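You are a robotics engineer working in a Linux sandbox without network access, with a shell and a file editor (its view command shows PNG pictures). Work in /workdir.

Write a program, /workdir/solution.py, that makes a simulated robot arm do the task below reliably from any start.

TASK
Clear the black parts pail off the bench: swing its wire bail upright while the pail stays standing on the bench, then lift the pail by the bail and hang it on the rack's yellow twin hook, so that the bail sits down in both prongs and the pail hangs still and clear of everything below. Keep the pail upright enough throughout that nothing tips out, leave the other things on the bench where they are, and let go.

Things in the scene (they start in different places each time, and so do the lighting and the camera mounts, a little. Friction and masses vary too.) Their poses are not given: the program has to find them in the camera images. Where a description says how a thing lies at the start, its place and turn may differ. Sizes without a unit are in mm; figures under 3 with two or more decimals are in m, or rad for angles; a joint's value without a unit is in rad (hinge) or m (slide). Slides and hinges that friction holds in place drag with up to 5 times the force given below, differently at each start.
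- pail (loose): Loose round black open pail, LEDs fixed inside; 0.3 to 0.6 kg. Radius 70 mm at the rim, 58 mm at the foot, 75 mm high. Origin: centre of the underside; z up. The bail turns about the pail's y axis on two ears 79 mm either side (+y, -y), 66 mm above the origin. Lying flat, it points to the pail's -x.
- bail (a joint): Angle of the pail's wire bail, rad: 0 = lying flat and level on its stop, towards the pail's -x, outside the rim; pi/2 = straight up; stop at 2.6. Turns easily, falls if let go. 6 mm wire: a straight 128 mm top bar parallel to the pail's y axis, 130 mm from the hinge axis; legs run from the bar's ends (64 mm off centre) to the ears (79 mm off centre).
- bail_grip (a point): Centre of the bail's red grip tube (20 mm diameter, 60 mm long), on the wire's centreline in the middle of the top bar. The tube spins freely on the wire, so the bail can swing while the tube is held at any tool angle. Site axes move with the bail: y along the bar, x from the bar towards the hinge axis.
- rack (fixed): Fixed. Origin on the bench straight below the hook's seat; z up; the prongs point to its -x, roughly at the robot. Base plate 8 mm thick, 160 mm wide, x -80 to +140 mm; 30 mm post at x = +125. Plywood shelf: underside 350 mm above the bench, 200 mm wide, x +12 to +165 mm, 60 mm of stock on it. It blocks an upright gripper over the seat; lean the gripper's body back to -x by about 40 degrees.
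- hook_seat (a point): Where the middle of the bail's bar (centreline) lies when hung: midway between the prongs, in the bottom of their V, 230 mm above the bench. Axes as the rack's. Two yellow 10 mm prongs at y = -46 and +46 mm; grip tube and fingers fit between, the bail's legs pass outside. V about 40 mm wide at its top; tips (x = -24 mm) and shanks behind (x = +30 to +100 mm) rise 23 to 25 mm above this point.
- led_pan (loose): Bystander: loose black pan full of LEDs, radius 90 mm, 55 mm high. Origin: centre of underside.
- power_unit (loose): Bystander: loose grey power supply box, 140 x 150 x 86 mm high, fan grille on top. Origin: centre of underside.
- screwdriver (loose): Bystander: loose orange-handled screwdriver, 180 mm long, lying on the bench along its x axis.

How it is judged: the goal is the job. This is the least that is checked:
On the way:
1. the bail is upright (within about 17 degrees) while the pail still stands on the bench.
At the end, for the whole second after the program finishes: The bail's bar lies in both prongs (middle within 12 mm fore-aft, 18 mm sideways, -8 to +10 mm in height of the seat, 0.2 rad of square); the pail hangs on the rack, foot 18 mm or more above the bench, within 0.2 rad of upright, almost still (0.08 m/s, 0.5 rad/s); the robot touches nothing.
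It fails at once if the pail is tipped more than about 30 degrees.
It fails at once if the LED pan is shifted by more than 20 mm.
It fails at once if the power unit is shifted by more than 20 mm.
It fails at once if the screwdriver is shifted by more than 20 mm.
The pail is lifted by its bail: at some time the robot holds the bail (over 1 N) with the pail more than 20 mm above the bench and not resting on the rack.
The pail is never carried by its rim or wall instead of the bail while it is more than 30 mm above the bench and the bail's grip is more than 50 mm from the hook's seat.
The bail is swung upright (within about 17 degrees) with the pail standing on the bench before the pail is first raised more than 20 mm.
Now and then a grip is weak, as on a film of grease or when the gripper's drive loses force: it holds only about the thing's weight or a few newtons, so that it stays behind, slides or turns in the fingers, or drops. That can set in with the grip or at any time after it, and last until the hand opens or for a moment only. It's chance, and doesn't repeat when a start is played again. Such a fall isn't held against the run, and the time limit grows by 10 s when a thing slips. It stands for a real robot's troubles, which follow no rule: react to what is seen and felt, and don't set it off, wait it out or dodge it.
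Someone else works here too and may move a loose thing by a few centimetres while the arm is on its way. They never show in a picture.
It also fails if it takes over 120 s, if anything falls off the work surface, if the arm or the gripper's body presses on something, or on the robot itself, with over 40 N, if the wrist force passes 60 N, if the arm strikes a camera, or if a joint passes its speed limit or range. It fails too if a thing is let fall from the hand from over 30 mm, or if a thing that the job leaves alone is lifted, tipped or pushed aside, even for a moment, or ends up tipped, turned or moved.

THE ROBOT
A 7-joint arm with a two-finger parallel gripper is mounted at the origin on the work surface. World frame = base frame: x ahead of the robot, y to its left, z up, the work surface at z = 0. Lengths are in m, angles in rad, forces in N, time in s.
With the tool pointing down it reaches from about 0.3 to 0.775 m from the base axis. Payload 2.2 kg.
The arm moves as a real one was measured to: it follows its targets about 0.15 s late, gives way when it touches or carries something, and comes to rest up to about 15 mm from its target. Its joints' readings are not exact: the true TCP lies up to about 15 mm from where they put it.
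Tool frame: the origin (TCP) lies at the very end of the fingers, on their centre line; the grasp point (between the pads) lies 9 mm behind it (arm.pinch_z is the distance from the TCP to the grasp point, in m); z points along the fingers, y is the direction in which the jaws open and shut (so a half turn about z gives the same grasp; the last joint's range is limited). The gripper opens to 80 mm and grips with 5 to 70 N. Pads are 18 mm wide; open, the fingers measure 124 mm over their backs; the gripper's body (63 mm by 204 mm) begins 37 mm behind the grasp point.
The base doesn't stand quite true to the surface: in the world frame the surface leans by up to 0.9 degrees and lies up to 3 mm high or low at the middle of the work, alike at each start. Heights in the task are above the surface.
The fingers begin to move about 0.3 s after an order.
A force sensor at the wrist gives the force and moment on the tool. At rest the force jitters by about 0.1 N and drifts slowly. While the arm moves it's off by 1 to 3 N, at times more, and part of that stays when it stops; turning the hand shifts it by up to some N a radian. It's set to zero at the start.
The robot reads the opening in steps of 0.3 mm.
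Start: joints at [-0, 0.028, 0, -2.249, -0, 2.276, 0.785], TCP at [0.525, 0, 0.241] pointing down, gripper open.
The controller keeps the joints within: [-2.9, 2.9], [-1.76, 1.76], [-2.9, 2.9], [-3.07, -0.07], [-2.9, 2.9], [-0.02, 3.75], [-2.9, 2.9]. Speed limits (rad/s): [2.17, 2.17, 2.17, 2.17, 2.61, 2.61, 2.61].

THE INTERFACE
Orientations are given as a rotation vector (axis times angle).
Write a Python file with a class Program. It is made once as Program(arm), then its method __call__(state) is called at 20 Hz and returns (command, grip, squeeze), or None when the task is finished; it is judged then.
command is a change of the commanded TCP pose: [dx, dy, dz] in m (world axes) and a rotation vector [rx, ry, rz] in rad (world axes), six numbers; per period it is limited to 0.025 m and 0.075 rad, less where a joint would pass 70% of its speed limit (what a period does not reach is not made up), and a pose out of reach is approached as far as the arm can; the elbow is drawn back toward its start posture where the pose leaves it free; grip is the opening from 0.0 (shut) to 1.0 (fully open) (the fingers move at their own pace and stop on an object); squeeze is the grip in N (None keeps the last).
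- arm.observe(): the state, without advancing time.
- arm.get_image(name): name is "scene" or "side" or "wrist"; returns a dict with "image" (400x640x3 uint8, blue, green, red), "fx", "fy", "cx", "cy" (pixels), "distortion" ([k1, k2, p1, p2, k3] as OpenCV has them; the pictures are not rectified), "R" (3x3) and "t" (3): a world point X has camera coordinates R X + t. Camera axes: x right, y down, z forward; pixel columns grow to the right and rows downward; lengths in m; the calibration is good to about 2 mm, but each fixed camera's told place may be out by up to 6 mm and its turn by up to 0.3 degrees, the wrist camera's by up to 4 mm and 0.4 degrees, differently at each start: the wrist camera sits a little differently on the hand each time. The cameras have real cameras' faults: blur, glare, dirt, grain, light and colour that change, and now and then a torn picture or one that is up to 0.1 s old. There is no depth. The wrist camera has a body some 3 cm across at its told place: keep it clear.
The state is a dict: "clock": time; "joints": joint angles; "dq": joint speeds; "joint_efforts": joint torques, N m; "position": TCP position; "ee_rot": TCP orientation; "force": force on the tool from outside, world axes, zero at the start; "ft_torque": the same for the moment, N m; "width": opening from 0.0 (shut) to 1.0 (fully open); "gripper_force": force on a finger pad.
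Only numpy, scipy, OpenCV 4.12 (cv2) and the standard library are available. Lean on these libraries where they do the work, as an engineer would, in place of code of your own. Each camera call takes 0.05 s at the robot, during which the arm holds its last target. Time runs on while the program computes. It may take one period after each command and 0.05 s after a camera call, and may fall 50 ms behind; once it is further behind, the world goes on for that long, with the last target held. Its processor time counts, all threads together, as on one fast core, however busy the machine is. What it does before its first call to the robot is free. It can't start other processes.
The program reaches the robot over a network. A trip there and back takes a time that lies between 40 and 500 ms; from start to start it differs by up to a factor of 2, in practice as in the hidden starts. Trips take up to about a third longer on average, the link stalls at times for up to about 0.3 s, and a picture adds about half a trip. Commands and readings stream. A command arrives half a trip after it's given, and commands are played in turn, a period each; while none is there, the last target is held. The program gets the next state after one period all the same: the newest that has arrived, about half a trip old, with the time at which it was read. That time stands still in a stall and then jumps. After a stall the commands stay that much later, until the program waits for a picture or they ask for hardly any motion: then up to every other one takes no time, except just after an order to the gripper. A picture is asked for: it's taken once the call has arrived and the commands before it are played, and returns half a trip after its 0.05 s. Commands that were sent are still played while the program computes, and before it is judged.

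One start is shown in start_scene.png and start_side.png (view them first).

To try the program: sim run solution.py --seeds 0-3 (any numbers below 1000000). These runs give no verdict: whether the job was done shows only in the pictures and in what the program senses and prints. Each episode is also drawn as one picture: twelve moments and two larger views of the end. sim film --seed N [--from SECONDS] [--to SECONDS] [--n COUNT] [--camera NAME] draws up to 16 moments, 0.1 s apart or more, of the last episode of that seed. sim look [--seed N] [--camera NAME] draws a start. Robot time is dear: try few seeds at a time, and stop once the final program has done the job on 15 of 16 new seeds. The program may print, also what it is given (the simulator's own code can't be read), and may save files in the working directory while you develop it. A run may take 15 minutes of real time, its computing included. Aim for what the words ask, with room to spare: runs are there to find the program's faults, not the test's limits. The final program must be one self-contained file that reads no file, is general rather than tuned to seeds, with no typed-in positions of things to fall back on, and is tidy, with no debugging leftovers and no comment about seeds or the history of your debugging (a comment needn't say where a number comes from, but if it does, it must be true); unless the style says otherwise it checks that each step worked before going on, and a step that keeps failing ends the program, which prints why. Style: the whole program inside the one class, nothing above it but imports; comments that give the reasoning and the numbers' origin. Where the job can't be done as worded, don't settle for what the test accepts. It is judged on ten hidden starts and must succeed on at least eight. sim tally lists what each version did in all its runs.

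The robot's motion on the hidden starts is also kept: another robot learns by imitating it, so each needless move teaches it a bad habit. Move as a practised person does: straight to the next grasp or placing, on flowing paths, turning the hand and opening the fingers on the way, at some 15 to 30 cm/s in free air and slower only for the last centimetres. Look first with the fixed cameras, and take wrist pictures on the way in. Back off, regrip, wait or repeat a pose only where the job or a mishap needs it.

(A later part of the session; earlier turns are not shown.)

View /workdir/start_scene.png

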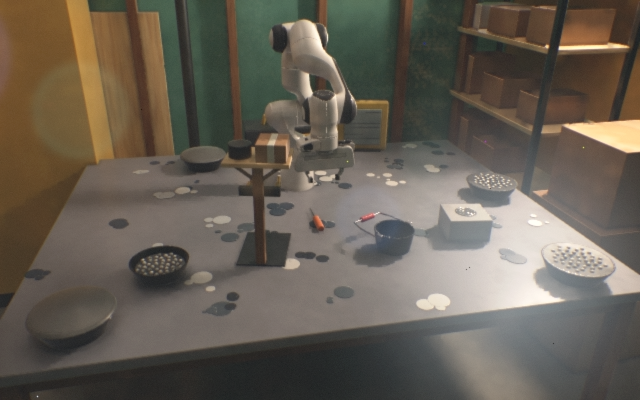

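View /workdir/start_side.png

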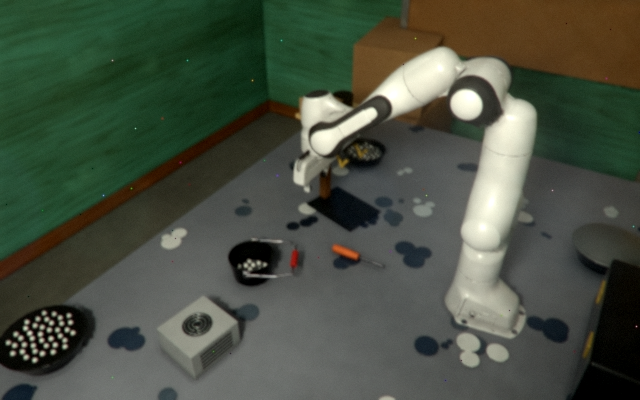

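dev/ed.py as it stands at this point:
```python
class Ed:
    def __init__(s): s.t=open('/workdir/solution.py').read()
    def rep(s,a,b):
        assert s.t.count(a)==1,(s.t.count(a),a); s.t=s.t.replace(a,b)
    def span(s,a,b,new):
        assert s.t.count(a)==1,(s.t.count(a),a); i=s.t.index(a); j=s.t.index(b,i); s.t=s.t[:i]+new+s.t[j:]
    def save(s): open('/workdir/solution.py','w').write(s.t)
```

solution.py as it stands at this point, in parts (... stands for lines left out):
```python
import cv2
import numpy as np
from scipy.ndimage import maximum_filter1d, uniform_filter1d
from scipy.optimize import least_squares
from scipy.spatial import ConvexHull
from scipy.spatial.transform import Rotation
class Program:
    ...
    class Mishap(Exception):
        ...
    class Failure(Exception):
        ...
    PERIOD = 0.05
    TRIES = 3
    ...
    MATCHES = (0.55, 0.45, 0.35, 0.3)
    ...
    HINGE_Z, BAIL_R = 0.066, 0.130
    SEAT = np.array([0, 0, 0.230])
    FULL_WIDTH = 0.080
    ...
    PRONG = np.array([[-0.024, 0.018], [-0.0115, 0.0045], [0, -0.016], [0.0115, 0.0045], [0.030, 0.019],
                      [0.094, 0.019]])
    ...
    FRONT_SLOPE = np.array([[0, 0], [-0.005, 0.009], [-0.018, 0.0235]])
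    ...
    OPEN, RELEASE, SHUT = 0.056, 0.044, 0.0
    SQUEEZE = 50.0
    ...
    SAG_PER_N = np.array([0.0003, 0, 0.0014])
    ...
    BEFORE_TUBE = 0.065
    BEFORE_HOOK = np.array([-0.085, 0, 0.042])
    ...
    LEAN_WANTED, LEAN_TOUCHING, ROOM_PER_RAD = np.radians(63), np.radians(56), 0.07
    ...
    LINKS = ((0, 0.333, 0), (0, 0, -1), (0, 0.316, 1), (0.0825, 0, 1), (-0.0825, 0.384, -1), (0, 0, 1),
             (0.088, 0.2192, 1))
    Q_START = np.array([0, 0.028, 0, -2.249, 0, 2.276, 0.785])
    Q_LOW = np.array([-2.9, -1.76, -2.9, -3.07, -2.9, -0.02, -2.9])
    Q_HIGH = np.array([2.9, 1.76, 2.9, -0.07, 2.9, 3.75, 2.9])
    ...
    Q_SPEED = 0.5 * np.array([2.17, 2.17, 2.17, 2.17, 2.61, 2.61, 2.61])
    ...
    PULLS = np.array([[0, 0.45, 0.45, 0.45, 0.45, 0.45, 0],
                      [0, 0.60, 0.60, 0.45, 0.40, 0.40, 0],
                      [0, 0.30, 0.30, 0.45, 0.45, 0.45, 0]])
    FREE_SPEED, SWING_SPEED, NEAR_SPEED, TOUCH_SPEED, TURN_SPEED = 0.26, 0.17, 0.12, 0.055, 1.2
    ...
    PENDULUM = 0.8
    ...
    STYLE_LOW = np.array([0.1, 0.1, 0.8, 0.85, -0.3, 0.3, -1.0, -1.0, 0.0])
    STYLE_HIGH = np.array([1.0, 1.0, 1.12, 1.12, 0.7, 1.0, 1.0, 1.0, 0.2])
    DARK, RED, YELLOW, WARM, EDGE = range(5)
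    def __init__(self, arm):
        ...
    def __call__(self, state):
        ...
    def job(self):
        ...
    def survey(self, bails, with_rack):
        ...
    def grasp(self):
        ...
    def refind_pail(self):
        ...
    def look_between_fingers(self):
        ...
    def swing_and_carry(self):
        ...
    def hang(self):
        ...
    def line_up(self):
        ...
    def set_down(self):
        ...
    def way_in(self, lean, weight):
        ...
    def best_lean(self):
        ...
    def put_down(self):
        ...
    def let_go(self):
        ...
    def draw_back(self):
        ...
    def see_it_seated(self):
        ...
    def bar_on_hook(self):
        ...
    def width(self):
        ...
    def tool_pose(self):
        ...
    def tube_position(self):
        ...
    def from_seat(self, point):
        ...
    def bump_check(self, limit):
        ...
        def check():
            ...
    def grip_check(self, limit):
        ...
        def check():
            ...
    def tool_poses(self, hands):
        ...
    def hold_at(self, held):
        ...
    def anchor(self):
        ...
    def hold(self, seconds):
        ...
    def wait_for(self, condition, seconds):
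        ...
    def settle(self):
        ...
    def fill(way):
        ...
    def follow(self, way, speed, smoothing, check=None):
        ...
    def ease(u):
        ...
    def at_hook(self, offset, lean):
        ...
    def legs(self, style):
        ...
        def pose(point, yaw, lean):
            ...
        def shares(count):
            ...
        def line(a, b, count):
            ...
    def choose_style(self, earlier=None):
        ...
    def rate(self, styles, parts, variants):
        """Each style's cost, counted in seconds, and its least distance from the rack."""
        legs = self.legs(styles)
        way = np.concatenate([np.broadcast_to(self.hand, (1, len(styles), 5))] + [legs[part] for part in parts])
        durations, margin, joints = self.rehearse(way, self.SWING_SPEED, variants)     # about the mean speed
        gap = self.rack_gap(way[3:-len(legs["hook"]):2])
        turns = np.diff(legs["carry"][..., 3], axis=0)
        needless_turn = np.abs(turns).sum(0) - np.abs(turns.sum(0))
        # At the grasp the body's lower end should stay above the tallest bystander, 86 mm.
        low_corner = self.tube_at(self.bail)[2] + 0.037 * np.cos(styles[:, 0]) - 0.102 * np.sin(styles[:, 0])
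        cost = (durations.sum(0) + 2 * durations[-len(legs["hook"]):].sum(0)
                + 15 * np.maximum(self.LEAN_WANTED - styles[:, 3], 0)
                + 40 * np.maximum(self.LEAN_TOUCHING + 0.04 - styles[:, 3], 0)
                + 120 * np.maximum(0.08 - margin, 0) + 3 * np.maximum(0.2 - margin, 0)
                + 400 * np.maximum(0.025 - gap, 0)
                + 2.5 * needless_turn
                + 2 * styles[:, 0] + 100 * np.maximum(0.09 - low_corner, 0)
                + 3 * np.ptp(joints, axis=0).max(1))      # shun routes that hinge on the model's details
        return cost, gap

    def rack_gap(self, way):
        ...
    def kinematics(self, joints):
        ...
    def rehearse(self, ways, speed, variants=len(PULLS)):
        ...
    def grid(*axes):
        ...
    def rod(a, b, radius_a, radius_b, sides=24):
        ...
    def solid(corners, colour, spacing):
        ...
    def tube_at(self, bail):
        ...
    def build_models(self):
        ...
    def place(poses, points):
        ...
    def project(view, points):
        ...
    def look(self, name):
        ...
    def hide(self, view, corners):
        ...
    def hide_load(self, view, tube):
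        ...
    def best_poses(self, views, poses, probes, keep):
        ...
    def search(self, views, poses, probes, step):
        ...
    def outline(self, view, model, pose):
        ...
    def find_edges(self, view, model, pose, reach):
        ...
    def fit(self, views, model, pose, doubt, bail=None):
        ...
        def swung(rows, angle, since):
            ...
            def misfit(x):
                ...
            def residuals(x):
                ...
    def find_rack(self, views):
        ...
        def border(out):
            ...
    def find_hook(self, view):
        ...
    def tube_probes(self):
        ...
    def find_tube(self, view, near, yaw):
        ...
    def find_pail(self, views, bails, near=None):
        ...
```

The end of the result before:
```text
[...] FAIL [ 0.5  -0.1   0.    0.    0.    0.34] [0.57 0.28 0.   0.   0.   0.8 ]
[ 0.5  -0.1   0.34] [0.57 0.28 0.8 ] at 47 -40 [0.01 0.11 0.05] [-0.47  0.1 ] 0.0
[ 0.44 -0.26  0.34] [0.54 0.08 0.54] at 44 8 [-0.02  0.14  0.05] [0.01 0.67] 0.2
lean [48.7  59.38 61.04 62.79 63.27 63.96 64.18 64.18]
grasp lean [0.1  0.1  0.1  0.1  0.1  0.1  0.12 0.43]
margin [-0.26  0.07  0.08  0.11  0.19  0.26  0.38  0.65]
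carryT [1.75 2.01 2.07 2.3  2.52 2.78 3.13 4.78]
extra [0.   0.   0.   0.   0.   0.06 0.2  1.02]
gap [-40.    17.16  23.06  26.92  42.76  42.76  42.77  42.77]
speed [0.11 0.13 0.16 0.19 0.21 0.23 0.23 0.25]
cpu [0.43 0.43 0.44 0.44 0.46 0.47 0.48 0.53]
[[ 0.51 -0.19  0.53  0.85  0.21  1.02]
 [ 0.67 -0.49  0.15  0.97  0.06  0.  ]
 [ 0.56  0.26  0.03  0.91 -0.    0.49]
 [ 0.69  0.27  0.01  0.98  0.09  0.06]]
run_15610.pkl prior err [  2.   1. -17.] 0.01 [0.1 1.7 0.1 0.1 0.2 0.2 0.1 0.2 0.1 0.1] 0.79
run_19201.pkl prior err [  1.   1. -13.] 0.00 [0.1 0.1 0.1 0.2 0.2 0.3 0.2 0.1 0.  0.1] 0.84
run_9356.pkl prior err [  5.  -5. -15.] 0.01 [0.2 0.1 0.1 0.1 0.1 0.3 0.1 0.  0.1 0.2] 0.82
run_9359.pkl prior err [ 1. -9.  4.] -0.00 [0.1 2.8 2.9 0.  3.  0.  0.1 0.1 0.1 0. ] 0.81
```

```bash
cd /workdir; sed -n 1,470p solution.py; awk 'length>120{print FILENAME": "FNR}' solution.py; wc -l solution.py
```

```text
import cv2
import numpy as np
from scipy.ndimage import maximum_filter1d, uniform_filter1d
from scipy.optimize import least_squares
from scipy.spatial import ConvexHull
from scipy.spatial.transform import Rotation


class Program:
    """Swing the pail's bail upright, carry the pail by it and hang it on the twin hook.

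    Things are found by fitting their outlines to the pictures: first with all three cameras, then
    with the wrist camera just before the grasp and just before the hook. That camera shares the
    error of the joint readings, so the error drops out.

    The jaws close across the grip tube, which puts the long side of the gripper's body fore and
    aft. To pass the shelf it has to lean by about 60 degrees, close to what the wrist can do, so
    the carry is rehearsed on a model of the arm to choose when to lean and when to turn.

    A thing's pose is (x, y, z, rotation vector). A hand pose is (x, y, z, yaw, lean): where the
    tube lies in the fingers, the heading square to the tube, and the body's backward lean.
    Units are m, rad, N and s.
    """

    class Mishap(Exception):
        """A step went wrong in a way that a fresh look and another try may mend."""

    class Failure(Exception):
        """The job cannot go on."""

    PERIOD = 0.05
    TRIES = 3
    # Good wrist pictures match 0.6 to 0.95 of an outline. A poorer one may be torn or glaring and is
    # taken again, asking for less each time in case the light is simply bad.
    MATCHES = (0.55, 0.45, 0.35, 0.3)

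    # Sizes from the task.
    HINGE_Z, BAIL_R = 0.066, 0.130
    SEAT = np.array([0, 0, 0.230])
    FULL_WIDTH = 0.080
    # Centre line of a prong as (x, z) from the seat, measured in wrist pictures.
    PRONG = np.array([[-0.024, 0.018], [-0.0115, 0.0045], [0, -0.016], [0.0115, 0.0045], [0.030, 0.019],
                      [0.094, 0.019]])
    # Where the bar's centre lies when it rests on a prong, as (x, z): that line moved out by the two
    # radii, 5 + 3 mm. The front slope runs up from the seat; the tip's crest is at (-24, 26) mm.
    FRONT_SLOPE = np.array([[0, 0], [-0.005, 0.009], [-0.018, 0.0235]])

    # 56 mm leaves 18 mm either side of the tube and keeps the front finger off the rim, 60 mm away.
    OPEN, RELEASE, SHUT = 0.056, 0.044, 0.0
    SQUEEZE = 50.0
    # Measured at the hook: per newton of load the arm gives about 1.4 mm down and 0.3 mm back.
    SAG_PER_N = np.array([0.0003, 0, 0.0014])
    # Where the wrist camera looks from: back from the tube along the fingers, and in front of the seat.
    BEFORE_TUBE = 0.065
    BEFORE_HOOK = np.array([-0.085, 0, 0.042])
    # From feeling for the shelf with the empty hand: below a lean of 56 degrees the body would meet
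    # its edge while the bar comes down the V, and each further degree adds about 1.2 mm of room.
    LEAN_WANTED, LEAN_TOUCHING, ROOM_PER_RAD = np.radians(63), np.radians(56), 0.07

    # The arm is a Franka Panda: its links as (a, d, quarter turns of twist), with the hand's length
    # added to the last.
    LINKS = ((0, 0.333, 0), (0, 0, -1), (0, 0.316, 1), (0.0825, 0, 1), (-0.0825, 0.384, -1), (0, 0, 1),
             (0.088, 0.2192, 1))
    Q_START = np.array([0, 0.028, 0, -2.249, 0, 2.276, 0.785])
    Q_LOW = np.array([-2.9, -1.76, -2.9, -3.07, -2.9, -0.02, -2.9])
    Q_HIGH = np.array([2.9, 1.76, 2.9, -0.07, 2.9, 3.75, 2.9])
    # Half of the limits: the controller drops motion above 70 %, and the model is not exact.
    Q_SPEED = 0.5 * np.array([2.17, 2.17, 2.17, 2.17, 2.61, 2.61, 2.61])
    # How fast (1/s) the controller draws each joint back to its start: logged moves fit 0.45 on all
    # but the first and last joint. Two variations follow, and a route has to work with all three.
    PULLS = np.array([[0, 0.45, 0.45, 0.45, 0.45, 0.45, 0],
                      [0, 0.60, 0.60, 0.45, 0.40, 0.40, 0],
                      [0, 0.30, 0.30, 0.45, 0.45, 0.45, 0]])
    FREE_SPEED, SWING_SPEED, NEAR_SPEED, TOUCH_SPEED, TURN_SPEED = 0.26, 0.17, 0.12, 0.055, 1.2
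    # The pail's weight hangs about 0.16 m below the bar and so swings with a period of 0.8 s.
    # Averaging a path over one period leaves it without swing.
    PENDULUM = 0.8

    # The ranges of a route's free choices, its "style": lean at the grasp, with the bail up, before
    # the hook and in it; start and length of the leaning as shares of the carry; two shifts in the
    # timing of the turn; and how wide the carry goes round the rack's front.
    STYLE_LOW = np.array([0.1, 0.1, 0.8, 0.85, -0.3, 0.3, -1.0, -1.0, 0.0])
    STYLE_HIGH = np.array([1.0, 1.0, 1.12, 1.12, 0.7, 1.0, 1.0, 1.0, 0.2])

    DARK, RED, YELLOW, WARM, EDGE = range(5)

    def __init__(self, arm):
        self.arm = arm
        self.build_models()
        self.random = np.random.default_rng(0)
        self.opening = self.FULL_WIDTH
        self.pinch = np.array([0, 0, -arm.pinch_z])
        self.held = self.pinch          # the tube's centre in the tool frame
        self.trim = np.zeros(6)         # added to the wanted pose to make up for friction and sag
        self.next_trim = self.trim
        self.mount = None               # the wrist camera's pose on the hand
        self.steps = None

    def __call__(self, state):
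        self.state = state
        if self.steps is None:
            self.target = self.tool_pose()
            # The hand starts with its jaws along y; with the camera on the left that is -90 degrees.
            self.hand = np.r_[self.tube_position(), -np.pi / 2, 0]
            self.joints = state["joints"]
            self.steps = self.job()
        try:
            position, turn = next(self.steps)
        except StopIteration:
            return None
        except self.Failure as why:
            print("Stopped:", why)
            return None
        command = np.r_[position - self.target[0], Rotation.from_matrix(turn @ self.target[1].T).as_rotvec()]
        self.target = position, turn
        return command, self.opening / self.FULL_WIDTH, self.SQUEEZE

    # ------------------------------------------------------------------ the job

    def job(self):
        self.survey(bails=[0], with_rack=True)
        for _ in range(self.TRIES + 1):
            try:
                yield from self.grasp()
                yield from self.swing_and_carry()
                yield from self.hang()
            except self.Mishap as why:
                print("Mishap:", why)
                yield from self.put_down()
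            yield from self.let_go()
            if (yield from self.see_it_seated()):
                print("The pail hangs on the hook.")
                return
            # A bail that was let go may lie flat again, or its hinge's friction may hold it up.
            self.survey(bails=np.linspace(0, np.pi / 2, 10), with_rack=False)
        raise self.Failure("the pail could not be hung in %d tries" % (self.TRIES + 1))

    def survey(self, bails, with_rack):
        """Find the pail, and the rack if asked, with all three cameras."""
        for _ in range(self.TRIES):
            views = [self.look(name) for name in ("scene", "side", "wrist")]
            if with_rack:
                self.rack, match = self.find_rack(views)
                if match < 0.25:
                    continue
            self.pail, self.bail, match = self.find_pail(views, bails)
            if match < 0.2:
                continue
            if abs(self.pail[5]) > np.pi / 2:
                # Turned half round, the pail looks the same with its bail on the other side.
                self.pail[3:] = 0, 0, self.pail[5] - np.pi * np.sign(self.pail[5])
                self.bail = np.pi - self.bail
            return
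        raise self.Failure("the pail or the rack cannot be made out in the pictures")

    def grasp(self):
        """Go to the grip tube, looking once on the way in, and close the jaws on it."""
        self.anchor()
        self.hold_at(self.pinch)
        self.style = self.choose_style()
        self.opening = self.OPEN
        yield from self.follow(self.legs(self.style)["approach"], self.FREE_SPEED, 0.5, self.bump_check(15))
        yield from self.hold(0.2)
        self.refind_pail()
        self.anchor()
        yield from self.follow(self.legs(self.style)["descent"], self.NEAR_SPEED, 0.4, self.bump_check(8))

        # The fingers start 0.3 s after the order: time for a last picture, in case the pail has been
        # moved, and for choosing the carry again from where the joints really are.
        self.opening = self.SHUT
        yield from self.hold(0.2)
        self.look_between_fingers()
        self.style = self.choose_style(self.style)
        yield from self.wait_for(lambda: self.state["gripper_force"] > 2 and self.width() < 0.024
                                 or self.width() < 0.012, 2.5)
        if not 0.012 < self.width() < 0.024:
            raise self.Mishap("the jaws did not close on the tube")
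        self.anchor()
        self.unloaded = self.state["force"][2]

    def refind_pail(self):
        near = np.r_[self.place(self.pail, self.tube_at(self.bail)), self.pail[5]]
        for enough in self.MATCHES:
            pail, bail, match = self.find_pail([self.look("wrist")], [self.bail], near)
            if match > enough:
                self.pail, self.bail = pail, bail
                return
        raise self.Mishap("the wrist camera does not show the pail where it was")

    def look_between_fingers(self):
        for _ in range(2):
            tube, match = self.find_tube(self.look("wrist"), self.tube_position(), self.hand[3])
            if match > 0.3 and np.linalg.norm(tube[:3] - self.tube_position()) < 0.015:
                return
        raise self.Mishap("the tube is not between the fingers")

    def swing_and_carry(self):
        legs = self.legs(self.style)
        yield from self.follow(legs["swing"], self.SWING_SPEED, 0.4, self.grip_check(15))
        self.next_trim = self.trim + [0, 0, 4.5 * self.SAG_PER_N[2], 0, 0, 0]      # a middling pail weighs 4.5 N
        yield from self.follow(legs["carry"], self.FREE_SPEED, self.PENDULUM, self.grip_check(20))

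    def hang(self):
        for _ in range(self.TRIES):
            yield from self.line_up()
            if (yield from self.set_down()):
                return
            print("The bar did not go into the V: lifting it out again.")
            way = [self.at_hook(p, self.hand[4]) for p in ([-0.018, 0, 0.045], self.BEFORE_HOOK)]
            yield from self.follow(way, self.NEAR_SPEED, 0.4, self.grip_check(25))
        raise self.Failure("the bar does not go into the hook")

    def line_up(self):
        """Measure the hook and the tube in one picture, so that the camera's own error drops out."""
        for enough in self.MATCHES:
            yield from self.hold(0.2)
            view = self.look("wrist")
            self.grip_check(20)()
            position, turn = view["tool"]
            tube, tube_match = self.find_tube(view, position + turn @ self.held, self.hand[3])
            self.hide_load(view, tube)
            rack, rack_match = self.find_hook(view)
            if min(tube_match, rack_match) < enough:
                continue
            self.rack = rack
            self.hold_at(turn.T @ (tube[:3] - position))
            self.anchor()
            wanted = self.at_hook(self.BEFORE_HOOK, self.hand[4])
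            if np.linalg.norm(wanted[:3] - self.tube_position()) < 0.035 and \
                    np.linalg.norm(self.next_trim[3:] - self.trim[3:]) < 0.15:
                return
            yield from self.follow([wanted], self.NEAR_SPEED, 0.4, self.grip_check(20))
        raise self.Failure("the hand cannot be lined up with the hook")

    def set_down(self):
        """Bring the bar over the tips and down until the prongs bear the pail; say whether they do."""
        loaded = self.state["force"].copy()
        weight = np.clip(self.unloaded - loaded[2], 3, 6)       # 0.3 to 0.6 kg
        way, rest = self.way_in(self.best_lean(), weight)
        try:
            speeds = np.where(np.arange(len(way)) < 1, self.NEAR_SPEED, self.TOUCH_SPEED)
            yield from self.follow(way, speeds, 0.55, self.bump_check(14))
        except self.Mishap:
            return False
        for _ in range(self.TRIES):
            yield from self.settle()
            if self.width() < 0.012:
                raise self.Mishap("the tube slipped out of the fingers at the hook")
            x, y, z = self.from_seat(self.tube_position()) - rest
            if self.state["force"][2] - loaded[2] > 0.5 * weight:
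                return abs(x) < 0.010 and abs(y) < 0.011 and z < 0.007
            yield from self.follow([self.hand - [0, 0, 0.005, 0, 0]], self.NEAR_SPEED, 0.3)
        return False

    def way_in(self, lean, weight):
        """The path from before the hook into the V, and where the bar is to come to rest.

        It keeps to the front slope, away from the shelf. Where the wrist cannot lean far enough
        for the whole way, the bar is set on that slope, well past the crest, to slide home.
        """
        room = (lean - self.LEAN_TOUCHING) * self.ROOM_PER_RAD
        lowest = np.interp(room, (-0.003, 0, 0.0015), (0.018, 0.012, 0))
        heights = np.r_[np.linspace(0.026, lowest + 0.006, 3), lowest]
        down = np.c_[np.interp(heights, self.FRONT_SLOPE[:, 1], self.FRONT_SLOPE[:, 0]), 0 * heights, heights]
        down[:-1, 0] += np.clip(room / 2, 0, 0.004)
        rest = down[-1]
        # 15 mm above the crest at first; at the end the target goes on beyond the place of rest,
        # because the arm springs back as the load comes off it.
        way = [[-0.036, 0, 0.042], [-0.020 + np.clip(room, -0.004, 0.003), 0, 0.041], *down,
               rest - self.SAG_PER_N * weight]
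        return [self.at_hook(p, lean) for p in way], rest

    def best_lean(self):
        """The lean nearest to the wanted one that the joints allow all the way into the hook."""
        leans = np.linspace(self.LEAN_WANTED, 0.8, 16)
        ways = np.stack([self.fill([self.hand] + self.way_in(lean, 0)[0]) for lean in leans[[0, -1]]], 1)
        share = np.linspace(0, 1, len(leans))[:, None]
        _, margin, _ = self.rehearse(ways[:, :1] * (1 - share) + ways[:, 1:] * share, self.NEAR_SPEED)
        return leans[np.argmax(np.minimum(margin, 0.07))]

    def put_down(self):
        """If the pail still hangs from the hand, stand it on the bench, away from the rack."""
        standing = self.pail[2] + self.HINGE_Z + self.BAIL_R if self.width() > 0.012 else np.inf
        if self.opening == self.SHUT and self.hand[2] > standing + 0.01:
            clear = self.hand - 0.05 * np.array([np.cos(self.rack[5]), np.sin(self.rack[5]), 0, 0, 0])
            down = np.r_[clear[:2], standing - 0.008, clear[3:]]
            yield from self.follow([clear, down], self.NEAR_SPEED, self.PENDULUM)

    def let_go(self):
        self.opening = max(self.opening, self.RELEASE)
        yield from self.wait_for(lambda: self.width() > 0.028, 3.0)
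        if self.width() <= 0.028:
            raise self.Failure("the jaws do not open")
        yield from self.draw_back()

    def draw_back(self):
        """Back off along the fingers, which also leads away from the shelf."""
        back = -0.055 * self.tool_poses(self.hand)[1][:, 2]
        yield from self.follow([self.hand + np.r_[back, 0, 0]], self.SWING_SPEED, 0.4)
        yield from self.hold(0.2)

    def see_it_seated(self):
        """Check that the bar lies in the bottom of the V, and push it there if friction holds it on the slope."""
        for _ in range(self.TRIES):
            bar = self.bar_on_hook()
            if bar is None:
                return False
            # The task allows 12 mm fore-aft, 18 mm sideways and 10 mm up; the rest is for the picture's error.
            if abs(bar[0]) < 0.008 and abs(bar[1]) < 0.015 and bar[2] < 0.007:
                return True
            print("The bar rests at", bar.round(3), "from the seat: pushing it home.")
            self.anchor()
            self.opening = self.SHUT
            yield from self.wait_for(lambda: self.width() < 0.012, 2.5)
            # The shut fingertips touch the tube one radius before its centre.
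            self.hold_at(np.array([0, 0, 0.010]))
            way = [self.at_hook(p, self.hand[4]) for p in (bar, bar * [0, 1, 0])]
            yield from self.follow(way, self.TOUCH_SPEED, 0.4, self.bump_check(12))
            yield from self.draw_back()
        raise self.Failure("the bar does not come down into the V")

    def bar_on_hook(self):
        """Where the bar's middle lies from the seat, or None if the wrist camera does not show it on the hook."""
        if np.linalg.norm(self.from_seat(self.tube_position())) > 0.15:
            return None
        for _ in range(self.TRIES):
            view = self.look("wrist")
            tube, tube_match = self.find_tube(view, self.place(self.rack, self.SEAT), self.rack[5])
            self.hide_load(view, tube)
            rack, rack_match = self.find_hook(view)
            if tube_match < 0.35 or rack_match < 0.3:
                continue
            self.rack = rack
            # A prong's tip may hide the tube's end, so its distance is far less sure than its
            # direction. Take the point on the line of sight that best rests on the front slope.
            eye, tube = self.from_seat(view["eye"]), self.from_seat(tube[:3])
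            ray = (tube - eye) / np.linalg.norm(tube - eye)
            shifts = np.linspace(-0.03, 0.03, 61)
            points = tube + shifts[:, None] * ray
            heights = np.linspace(0, self.FRONT_SLOPE[-1, 1], 25)
            slope = np.c_[np.interp(heights, self.FRONT_SLOPE[:, 1], self.FRONT_SLOPE[:, 0]), heights]
            gaps = np.linalg.norm(points[:, None, ::2] - slope, axis=2).min(1)
            best = np.argmin(np.hypot(gaps / 0.0015, shifts / 0.012))
            if gaps[best] < 0.012:
                return points[best]
        return None

    # ------------------------------------------------------------------ senses

    def width(self):
        return self.state["width"] * self.FULL_WIDTH

    def tool_pose(self):
        return self.state["position"], Rotation.from_rotvec(self.state["ee_rot"]).as_matrix()

    def tube_position(self):
        position, turn = self.tool_pose()
        return position + turn @ self.held

    def from_seat(self, point):
        return Rotation.from_rotvec(self.rack[3:]).inv().apply(point - self.rack[:3]) - self.SEAT

    def bump_check(self, limit):
        """A check that fails once the wrist force has changed by more than the limit."""
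        before = self.state["force"].copy()

        def check():
            if np.linalg.norm(self.state["force"] - before) > limit:
                raise self.Mishap("the hand ran into something")
        return check

    def grip_check(self, limit):
        """The same, and it also fails once the jaws have closed well below the tube's 20 mm."""
        bump = self.bump_check(limit)

        def check():
            if self.width() < 0.012:
                raise self.Mishap("the tube slipped out of the fingers")
            bump()
        return check

    # ------------------------------------------------------------------ moving

    def tool_poses(self, hands):
        """TCP positions and rotation matrices for hand poses, with the wrist camera on the left."""
        yaw, lean = hands[..., 3], hands[..., 4]
        x = np.stack([-np.sin(yaw), np.cos(yaw), 0 * yaw], -1)
        z = np.stack([np.sin(lean) * np.cos(yaw), np.sin(lean) * np.sin(yaw), -np.cos(lean)], -1)
        turn = np.stack([x, np.cross(z, x), z], -1)
        return hands[..., :3] - turn @ self.held, turn

    def hold_at(self, held):
        """Steer by another point of the tool frame from now on, without moving."""
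        self.hand = self.hand + np.r_[self.tool_poses(self.hand)[1] @ (held - self.held), 0, 0]
        self.held = held

    def anchor(self):
        """With the arm at rest, note how far it is from its target; the next move makes that up."""
        position, turn = self.tool_pose()
        self.next_trim = np.r_[self.target[0] - position, Rotation.from_matrix(self.target[1] @ turn.T).as_rotvec()]
        self.joints = self.state["joints"]

    def hold(self, seconds):
        for _ in range(round(seconds / self.PERIOD)):
            yield self.target

    def wait_for(self, condition, seconds):
        for _ in range(round(seconds / self.PERIOD)):
            if condition():
                return
            yield self.target

    def settle(self):
        """Wait until the readings, which come late, show the arm at rest."""
        yield from self.hold(0.2)
        for _ in range(15):
            before = self.state
            yield from self.wait_for(lambda: self.state["clock"] > before["clock"] + 0.09, 0.6)
            if np.linalg.norm(self.state["position"] - before["position"]) < 0.0005:
                return

    @staticmethod
    def fill(way):
        """Halve each step of a path, which keeps the arm model's steps small."""
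        way = np.asarray(way)
        return np.insert(way, range(1, len(way)), (way[:-1] + way[1:]) / 2, axis=0)

    def follow(self, way, speed, smoothing, check=None):
        """Move through hand poses in one stroke, slowing where a joint would be too fast.

        A running mean over the smoothing time gives the gentle start and stop and rounds the corners.
        """
        way = self.fill([self.hand, *way])
        speed = np.repeat(np.broadcast_to(speed, len(way) // 2), 2)
        durations, _, joints = self.rehearse(way[:, None], speed[:, None])
        self.joints = joints[0, 0]
        times = np.r_[0, np.cumsum(durations)]
        window = round(smoothing / self.PERIOD)
        ticks = np.arange(-window // 2, times[-1] / self.PERIOD + window / 2 + 2) * self.PERIOD
        hands = np.stack([np.interp(ticks, times, column) for column in way.T], 1)
        hands = uniform_filter1d(uniform_filter1d(hands, window, 0, mode="nearest"), 3, 0, mode="nearest")
        trim = self.trim
        for i, self.hand in enumerate(hands):
            self.trim = trim + (self.next_trim - trim) * self.ease((i + 1) / min(len(hands), 14))
            position, turn = self.tool_poses(self.hand)
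            yield position + self.trim[:3], Rotation.from_rotvec(self.trim[3:]).as_matrix() @ turn
            if check:
                check()

    # ------------------------------------------------------------------ choosing the route

    @staticmethod
    def ease(u):
        u = np.clip(u, 0, 1)
        return u * u * (3 - 2 * u)

    def at_hook(self, offset, lean):
        return np.r_[self.place(self.rack, self.SEAT + offset), self.rack[5], lean]

    def legs(self, style):
        """The route's parts as arrays of hand poses; a table of styles adds a middle axis."""
        grasp_lean, top_lean, near_lean, hook_lean, begin, length, shift1, shift2, berth = style.T
        near_lean = np.clip(near_lean, hook_lean - 0.2, hook_lean)
        top_lean = np.maximum(np.minimum(top_lean, near_lean), grasp_lean)

        def pose(point, yaw, lean):
            return np.stack(np.broadcast_arrays(*point, yaw, lean), -1)

        def shares(count):
            return np.arange(1, count + 1).reshape(-1, *[1] * style.ndim) / count
890 solution.py
```

```bash
cd /workdir/dev; python3 - <<'E'
from ed import Ed
e=Ed()
e.span("        self.look_between_fingers()\n","        self.anchor()\n        self.unloaded",'''        in_place = self.tube_between_fingers()
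        self.style = self.choose_style(self.style)
        yield from self.wait_for(lambda: self.state["gripper_force"] > 0.5 and self.width() < self.TOO_WIDE
                                 or self.width() < self.EMPTY, 2.5)
        if not (in_place and self.EMPTY < self.width() < self.TOO_WIDE):
            raise self.Mishap("the jaws did not close on the middle of the tube")
''')
e.span("    def look_between_fingers","    def swing_and_carry",'''    def tube_between_fingers(self):
        for _ in range(2):
            tube, match = self.find_tube(self.look("wrist"), self.tube_position(), self.hand[3])
            if match > 0.3 and np.linalg.norm(tube[:3] - self.tube_position()) < 0.015:
                return True
        return False

''')
e.rep("    SQUEEZE = 50.0\n","""    # The jaws read 19 mm on the tube; outside these bounds they hold something else or nothing.
    EMPTY, TOO_WIDE = 0.012, 0.024
    SQUEEZE = 50.0      # some eight times the heaviest pail's weight
""")
e.t=e.t.replace("self.width() < 0.012","self.width() < self.EMPTY")
e.rep('''        standing = self.pail[2] + self.HINGE_Z + self.BAIL_R if self.width() > 0.012 else np.inf
        if self.opening == self.SHUT and self.hand[2] > standing + 0.01:''','''        standing = self.pail[2] + self.HINGE_Z + self.BAIL_R
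        if self.opening == self.SHUT and self.width() > self.EMPTY and self.hand[2] > standing + 0.01:''')
e.rep("once the jaws have closed well below the tube's 20 mm.","once the jaws are empty.")
e.rep('''        try:
            speeds = np.where(np.arange(len(way)) < 1, self.NEAR_SPEED, self.TOUCH_SPEED)
''','''        speeds = [self.NEAR_SPEED] + [self.TOUCH_SPEED] * (len(way) - 1)
        try:
''')
e.rep("            if self.state[\"force\"][2] - loaded[2] > 0.5 * weight:\n","            if self.state[\"force\"][2] - loaded[2] > 0.5 * weight:\n                # The tube has 11 mm of play either way between the prongs; on one, it would lie 7 mm high.\n")
e.rep("        self.style = self.choose_style()\n","        self.style = self.choose_style()\n")
e.rep("        cost = (durations.sum(0)","        # Time, with the way into the hook counted thrice because it should be calm; then too little\n        # lean, joints near their limits, nearness to the rack, turning to and fro, a leaning grasp.\n        cost = (durations.sum(0)")
e.rep('''        yield from self.wait_for(lambda: self.width() > 0.028, 3.0)
        if self.width() <= 0.028:''','''        free = self.TOO_WIDE + 0.004
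        yield from self.wait_for(lambda: self.width() > free, 3.0)
        if self.width() <= free:''')
e.save()
E
cd ..; awk 'length>120{print FNR}' solution.py; sim run solution.py --seeds 100-115 | sed 's/(forces smoothed.*limit)//' | grep -v '^  printed'
```

```text
seed 100: ran (20.91 s, 1.01 s of it while the program computed)
  peaks : {'wrist_N': 7.59, 'joint_speed': 0.54}
    The pail hangs on the hook.
seed 101: ran (22.13 s, 1.08 s of it while the program computed)
  peaks : {'wrist_N': 6.0, 'joint_speed': 0.54}
    The pail hangs on the hook.
seed 102: ran (20.37 s, 0.99 s of it while the program computed)
  peaks : {'wrist_N': 6.43, 'joint_speed': 0.54}; upsets: ['pail was moved 26 mm at 3.7 s']
    The pail hangs on the hook.
seed 103: ran (21.74 s, 1.02 s of it while the program computed)
  peaks : {'wrist_N': 5.06, 'joint_speed': 0.49}; upsets: ['pail was moved 18 mm at 4.4 s']
    The pail hangs on the hook.
seed 104: ran (18.9 s, 0.95 s of it while the program computed)
  peaks : {'wrist_N': 5.79, 'joint_speed': 0.57}
    The pail hangs on the hook.
seed 105: ran (19.59 s, 0.96 s of it while the program computed)
  peaks : {'wrist_N': 6.82, 'joint_speed': 0.48}; upsets: ['pail was moved 29 mm at 3.5 s']
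    The pail hangs on the hook.
seed 106: ran (20.86 s, 1.02 s of it while the program computed)
  peaks : {'wrist_N': 7.57, 'joint_speed': 0.58}
    The pail hangs on the hook.
seed 107: ran (19.6 s, 0.88 s of it while the program computed)
  peaks : {'wrist_N': 8.54, 'joint_speed': 0.61}
    The pail hangs on the hook.
seed 108: ran (19.42 s, 0.9 s of it while the program computed)
  peaks : {'wrist_N': 6.62, 'joint_speed': 0.49}; upsets: ['pail was moved 27 mm at 3.0 s']
    The pail hangs on the hook.
seed 109: ran (20.92 s, 0.95 s of it while the program computed)
  peaks : {'wrist_N': 5.15, 'joint_speed': 0.53}
    The pail hangs on the hook.
seed 110: ran (18.92 s, 0.97 s of it while the program computed)
  peaks : {'wrist_N': 7.13, 'joint_speed': 0.51}
    The pail hangs on the hook.
seed 111: ran (21.79 s, 1.07 s of it while the program computed)
  peaks : {'wrist_N': 6.45, 'joint_speed': 0.51}
    The pail hangs on the hook.
seed 112: ran (19.37 s, 0.97 s of it while the program computed)
  peaks : {'wrist_N': 5.84, 'joint_speed': 0.53}
    The pail hangs on the hook.
seed 113: ran (22.33 s, 0.81 s of it while the program computed)
  peaks : {'wrist_N': 5.57, 'joint_speed': 0.61}
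    The pail hangs on the hook.
seed 114: ran (20.41 s, 0.92 s of it while the program computed)
  peaks : {'wrist_N': 7.25, 'joint_speed': 0.52}
    The pail hangs on the hook.
seed 115: ran (21.82 s, 0.97 s of it while the program computed)
  peaks : {'wrist_N': 7.37, 'joint_speed': 0.53}
    The pail hangs on the hook.
seed 100 drawn, picture: /workdir/pics/film_53_100.png
seed 101 drawn, picture: /workdir/pics/film_53_101.png
seed 102 drawn, picture: /workdir/pics/film_53_102.png
seed 103 drawn, picture: /workdir/pics/film_53_103.png
seed 104 drawn, picture: /workdir/pics/film_53_104.png
seed 105 drawn, picture: /workdir/pics/film_53_105.png
seed 106 drawn, picture: /workdir/pics/film_53_106.png
seed 107 drawn, picture: /workdir/pics/film_53_107.png
seed 108 drawn, picture: /workdir/pics/film_53_108.png
seed 109 drawn, picture: /workdir/pics/film_53_109.png
seed 110 drawn, picture: /workdir/pics/film_53_110.png
seed 111 drawn, picture: /workdir/pics/film_53_111.png
seed 112 drawn, picture: /workdir/pics/film_53_112.png
seed 113 drawn, picture: /workdir/pics/film_53_113.png
seed 114 drawn, picture: /workdir/pics/film_53_114.png
seed 115 drawn, picture: /workdir/pics/film_53_115.png
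16 run
```

```bash
cd /workdir; python3 - <<'E'
import cv2,numpy as np
I=[cv2.imread(f'pics/film_53_{s}.png')[675:] for s in range(100,116)]
I=[cv2.resize(np.hstack([i[60:400,:480],i[60:400,700:1020]]),(640,272),interpolation=cv2.INTER_AREA) for i in I];I+=[0*I[0]]*2
cv2.imwrite('pics/z.png',np.vstack([np.hstack(I[k:k+3]) for k in range(0,18,3)]))
E
sim film --seed 104 --from 6.6 --to 10.4 --n 16 --camera side; sim tally | tail -8
```

View /workdir/pics/z.png

```text
picture: /workdir/pics/part_1_104.png
version 5, dev/dbg.py: 8 runs, on seeds 0-2,4-6,8,11; peak wrist force 8 N, highest fall 9 mm, largest shift of a thing to be left alone 0 mm
version 6, dev/dbg.py: 4 runs, on seeds 6-7,10,12; peak wrist force 8 N, highest fall 0 mm, largest shift of a thing to be left alone 0 mm
version 7, dev/dbg.py: 2 runs, on seeds 1,13; peak wrist force 7 N, highest fall 41 mm, largest shift of a thing to be left alone 0 mm
version 8, dev/dbg.py: 2 runs, on seeds 1,13; peak wrist force 9 N, highest fall 36 mm, largest shift of a thing to be left alone 0 mm
version 9, dev/dbg.py: 2 runs, on seeds 14-15; peak wrist force 11 N, highest fall 43 mm, largest shift of a thing to be left alone 69 mm
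version 10, dev/dbg.py: 1 runs, on seeds 9; peak wrist force 7 N, highest fall 0 mm, largest shift of a thing to be left alone 0 mm
version 11, dev/inj.py: 1 runs, on seeds 7; peak wrist force 16 N, highest fall 0 mm, largest shift of a thing to be left alone 0 mm
version 12, solution.py as it stands: 16 runs, on seeds 100-115; peak wrist force 8 N, highest fall 0 mm, largest shift of a thing to be left alone 0 mm
```

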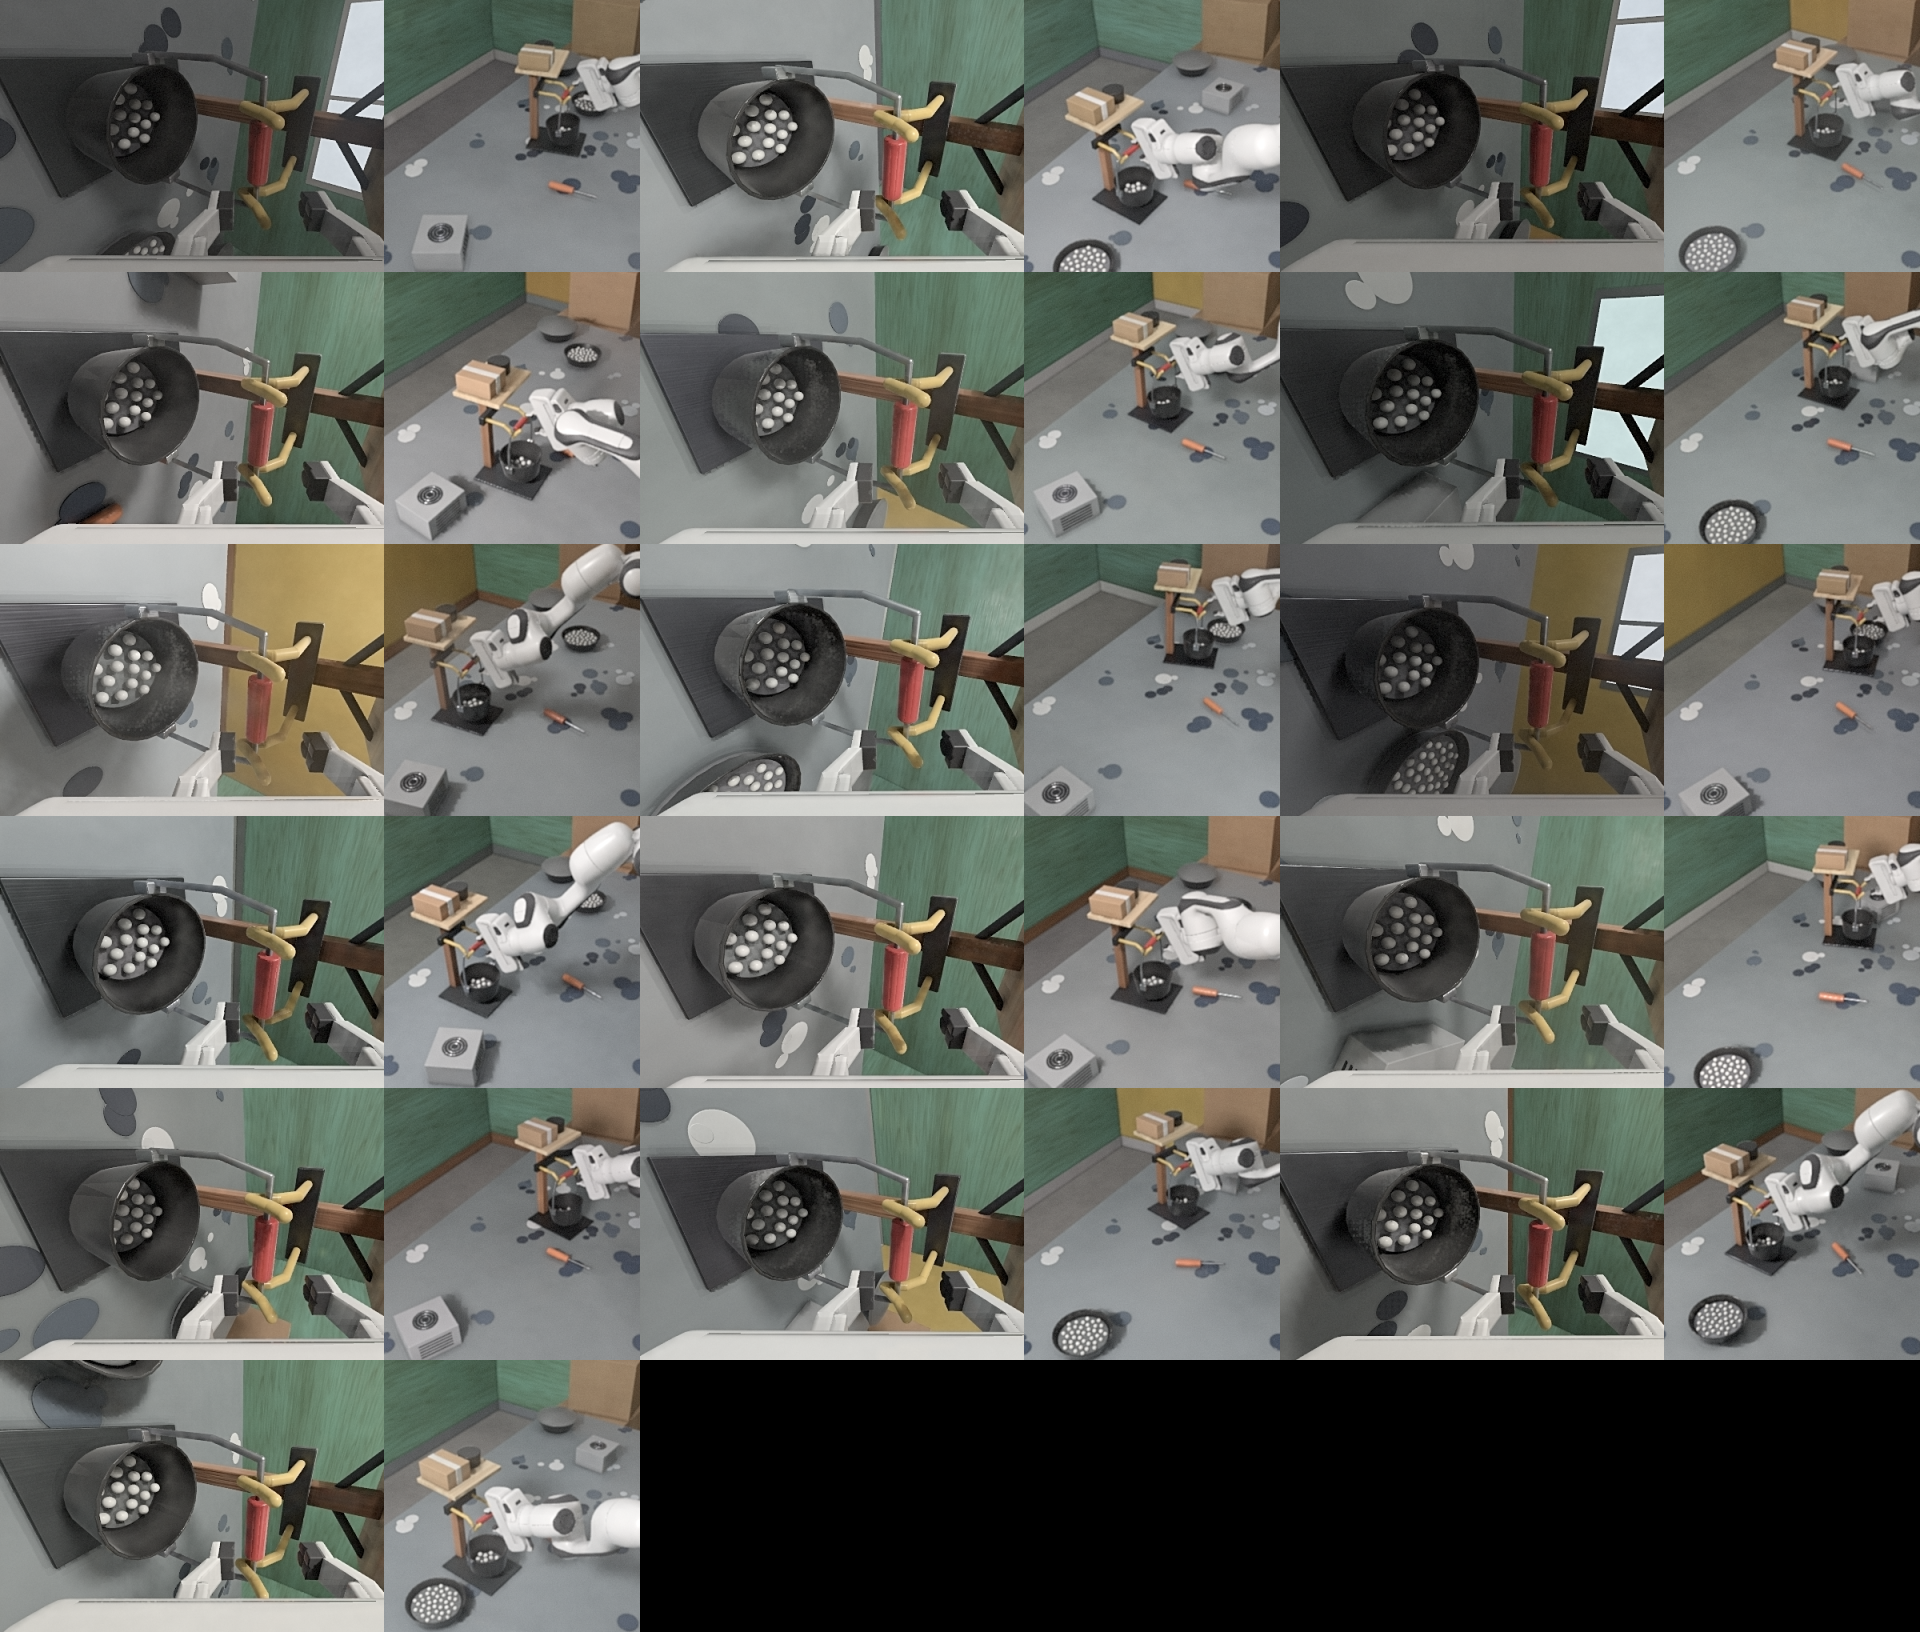

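View /workdir/pics/part_1_104.png

```bash
cd /workdir; sim film --seed 14 --from 11.2 --to 23.2 --n 16 --camera side; sim film --seed 15 --from 11.0 --to 26 --n 16 --camera side; python3 -c "
import cv2,numpy as np,glob
a=[cv2.imread(sorted(glob.glob('pics/part_*_%d.png'%s))[-1]) for s in (14,15)];cv2.imwrite('pics/z.png',np.vstack(a))"; sim tally | head -5
```

View /workdir/pics/z.png

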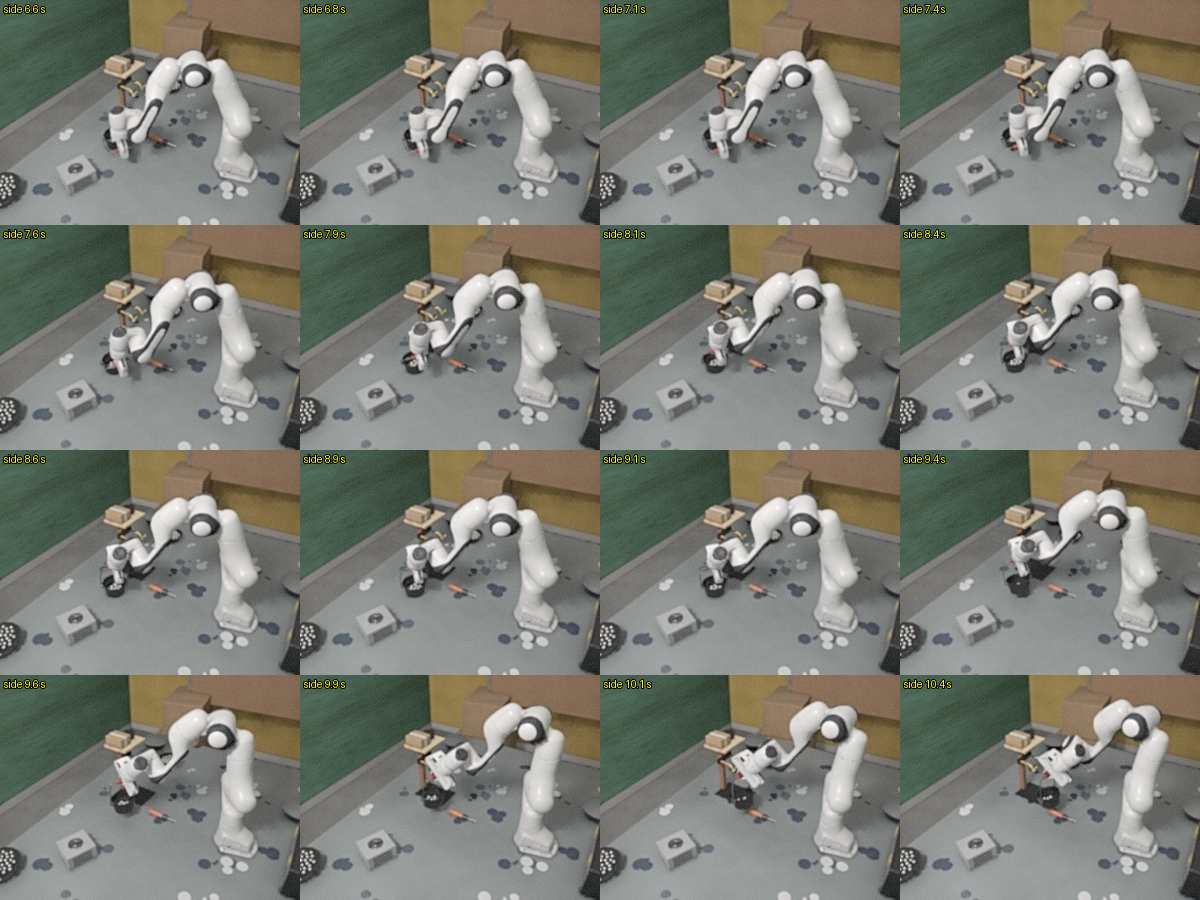

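```text
picture: /workdir/pics/part_2_14.png
picture: /workdir/pics/part_3_15.png
version 1, dev/probe.py: 12 runs, on seeds 0-11; peak wrist force 0 N, highest fall 0 mm, largest shift of a thing to be left alone 0 mm
version 2, dev/exp.py: 2 runs, on seeds 3,10; peak wrist force 7 N, highest fall 0 mm, largest shift of a thing to be left alone 0 mm
version 3, dev/exp2.py: 1 runs, on seeds 1; peak wrist force 26 N, highest fall 0 mm, largest shift of a thing to be left alone 0 mm
version 4, dev/dbg.py: 2 runs, on seeds 3,9; peak wrist force 8 N, highest fall 8 mm, largest shift of a thing to be left alone 0 mm
version 5, dev/dbg.py: 8 runs, on seeds 0-2,4-6,8,11; peak wrist force 8 N, highest fall 9 mm, largest shift of a thing to be left alone 0 mm
```

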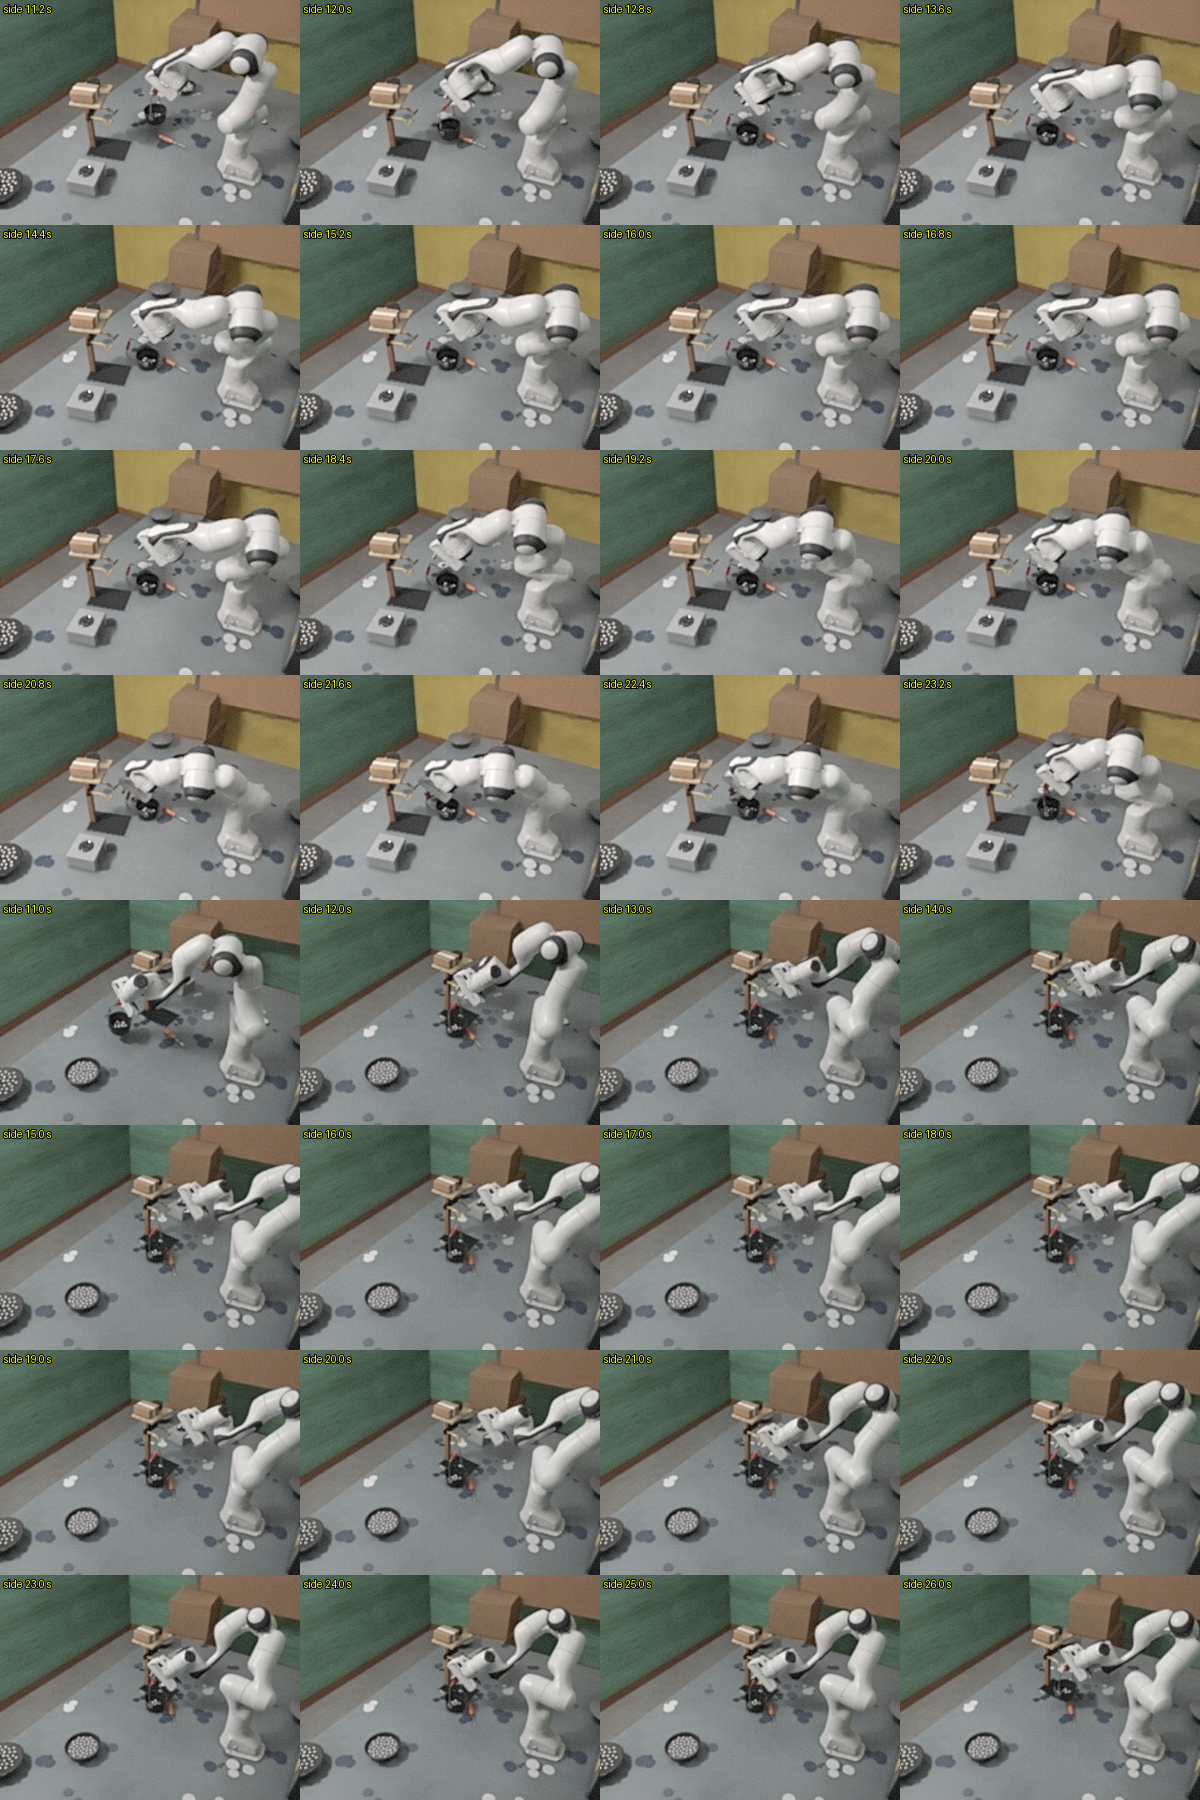

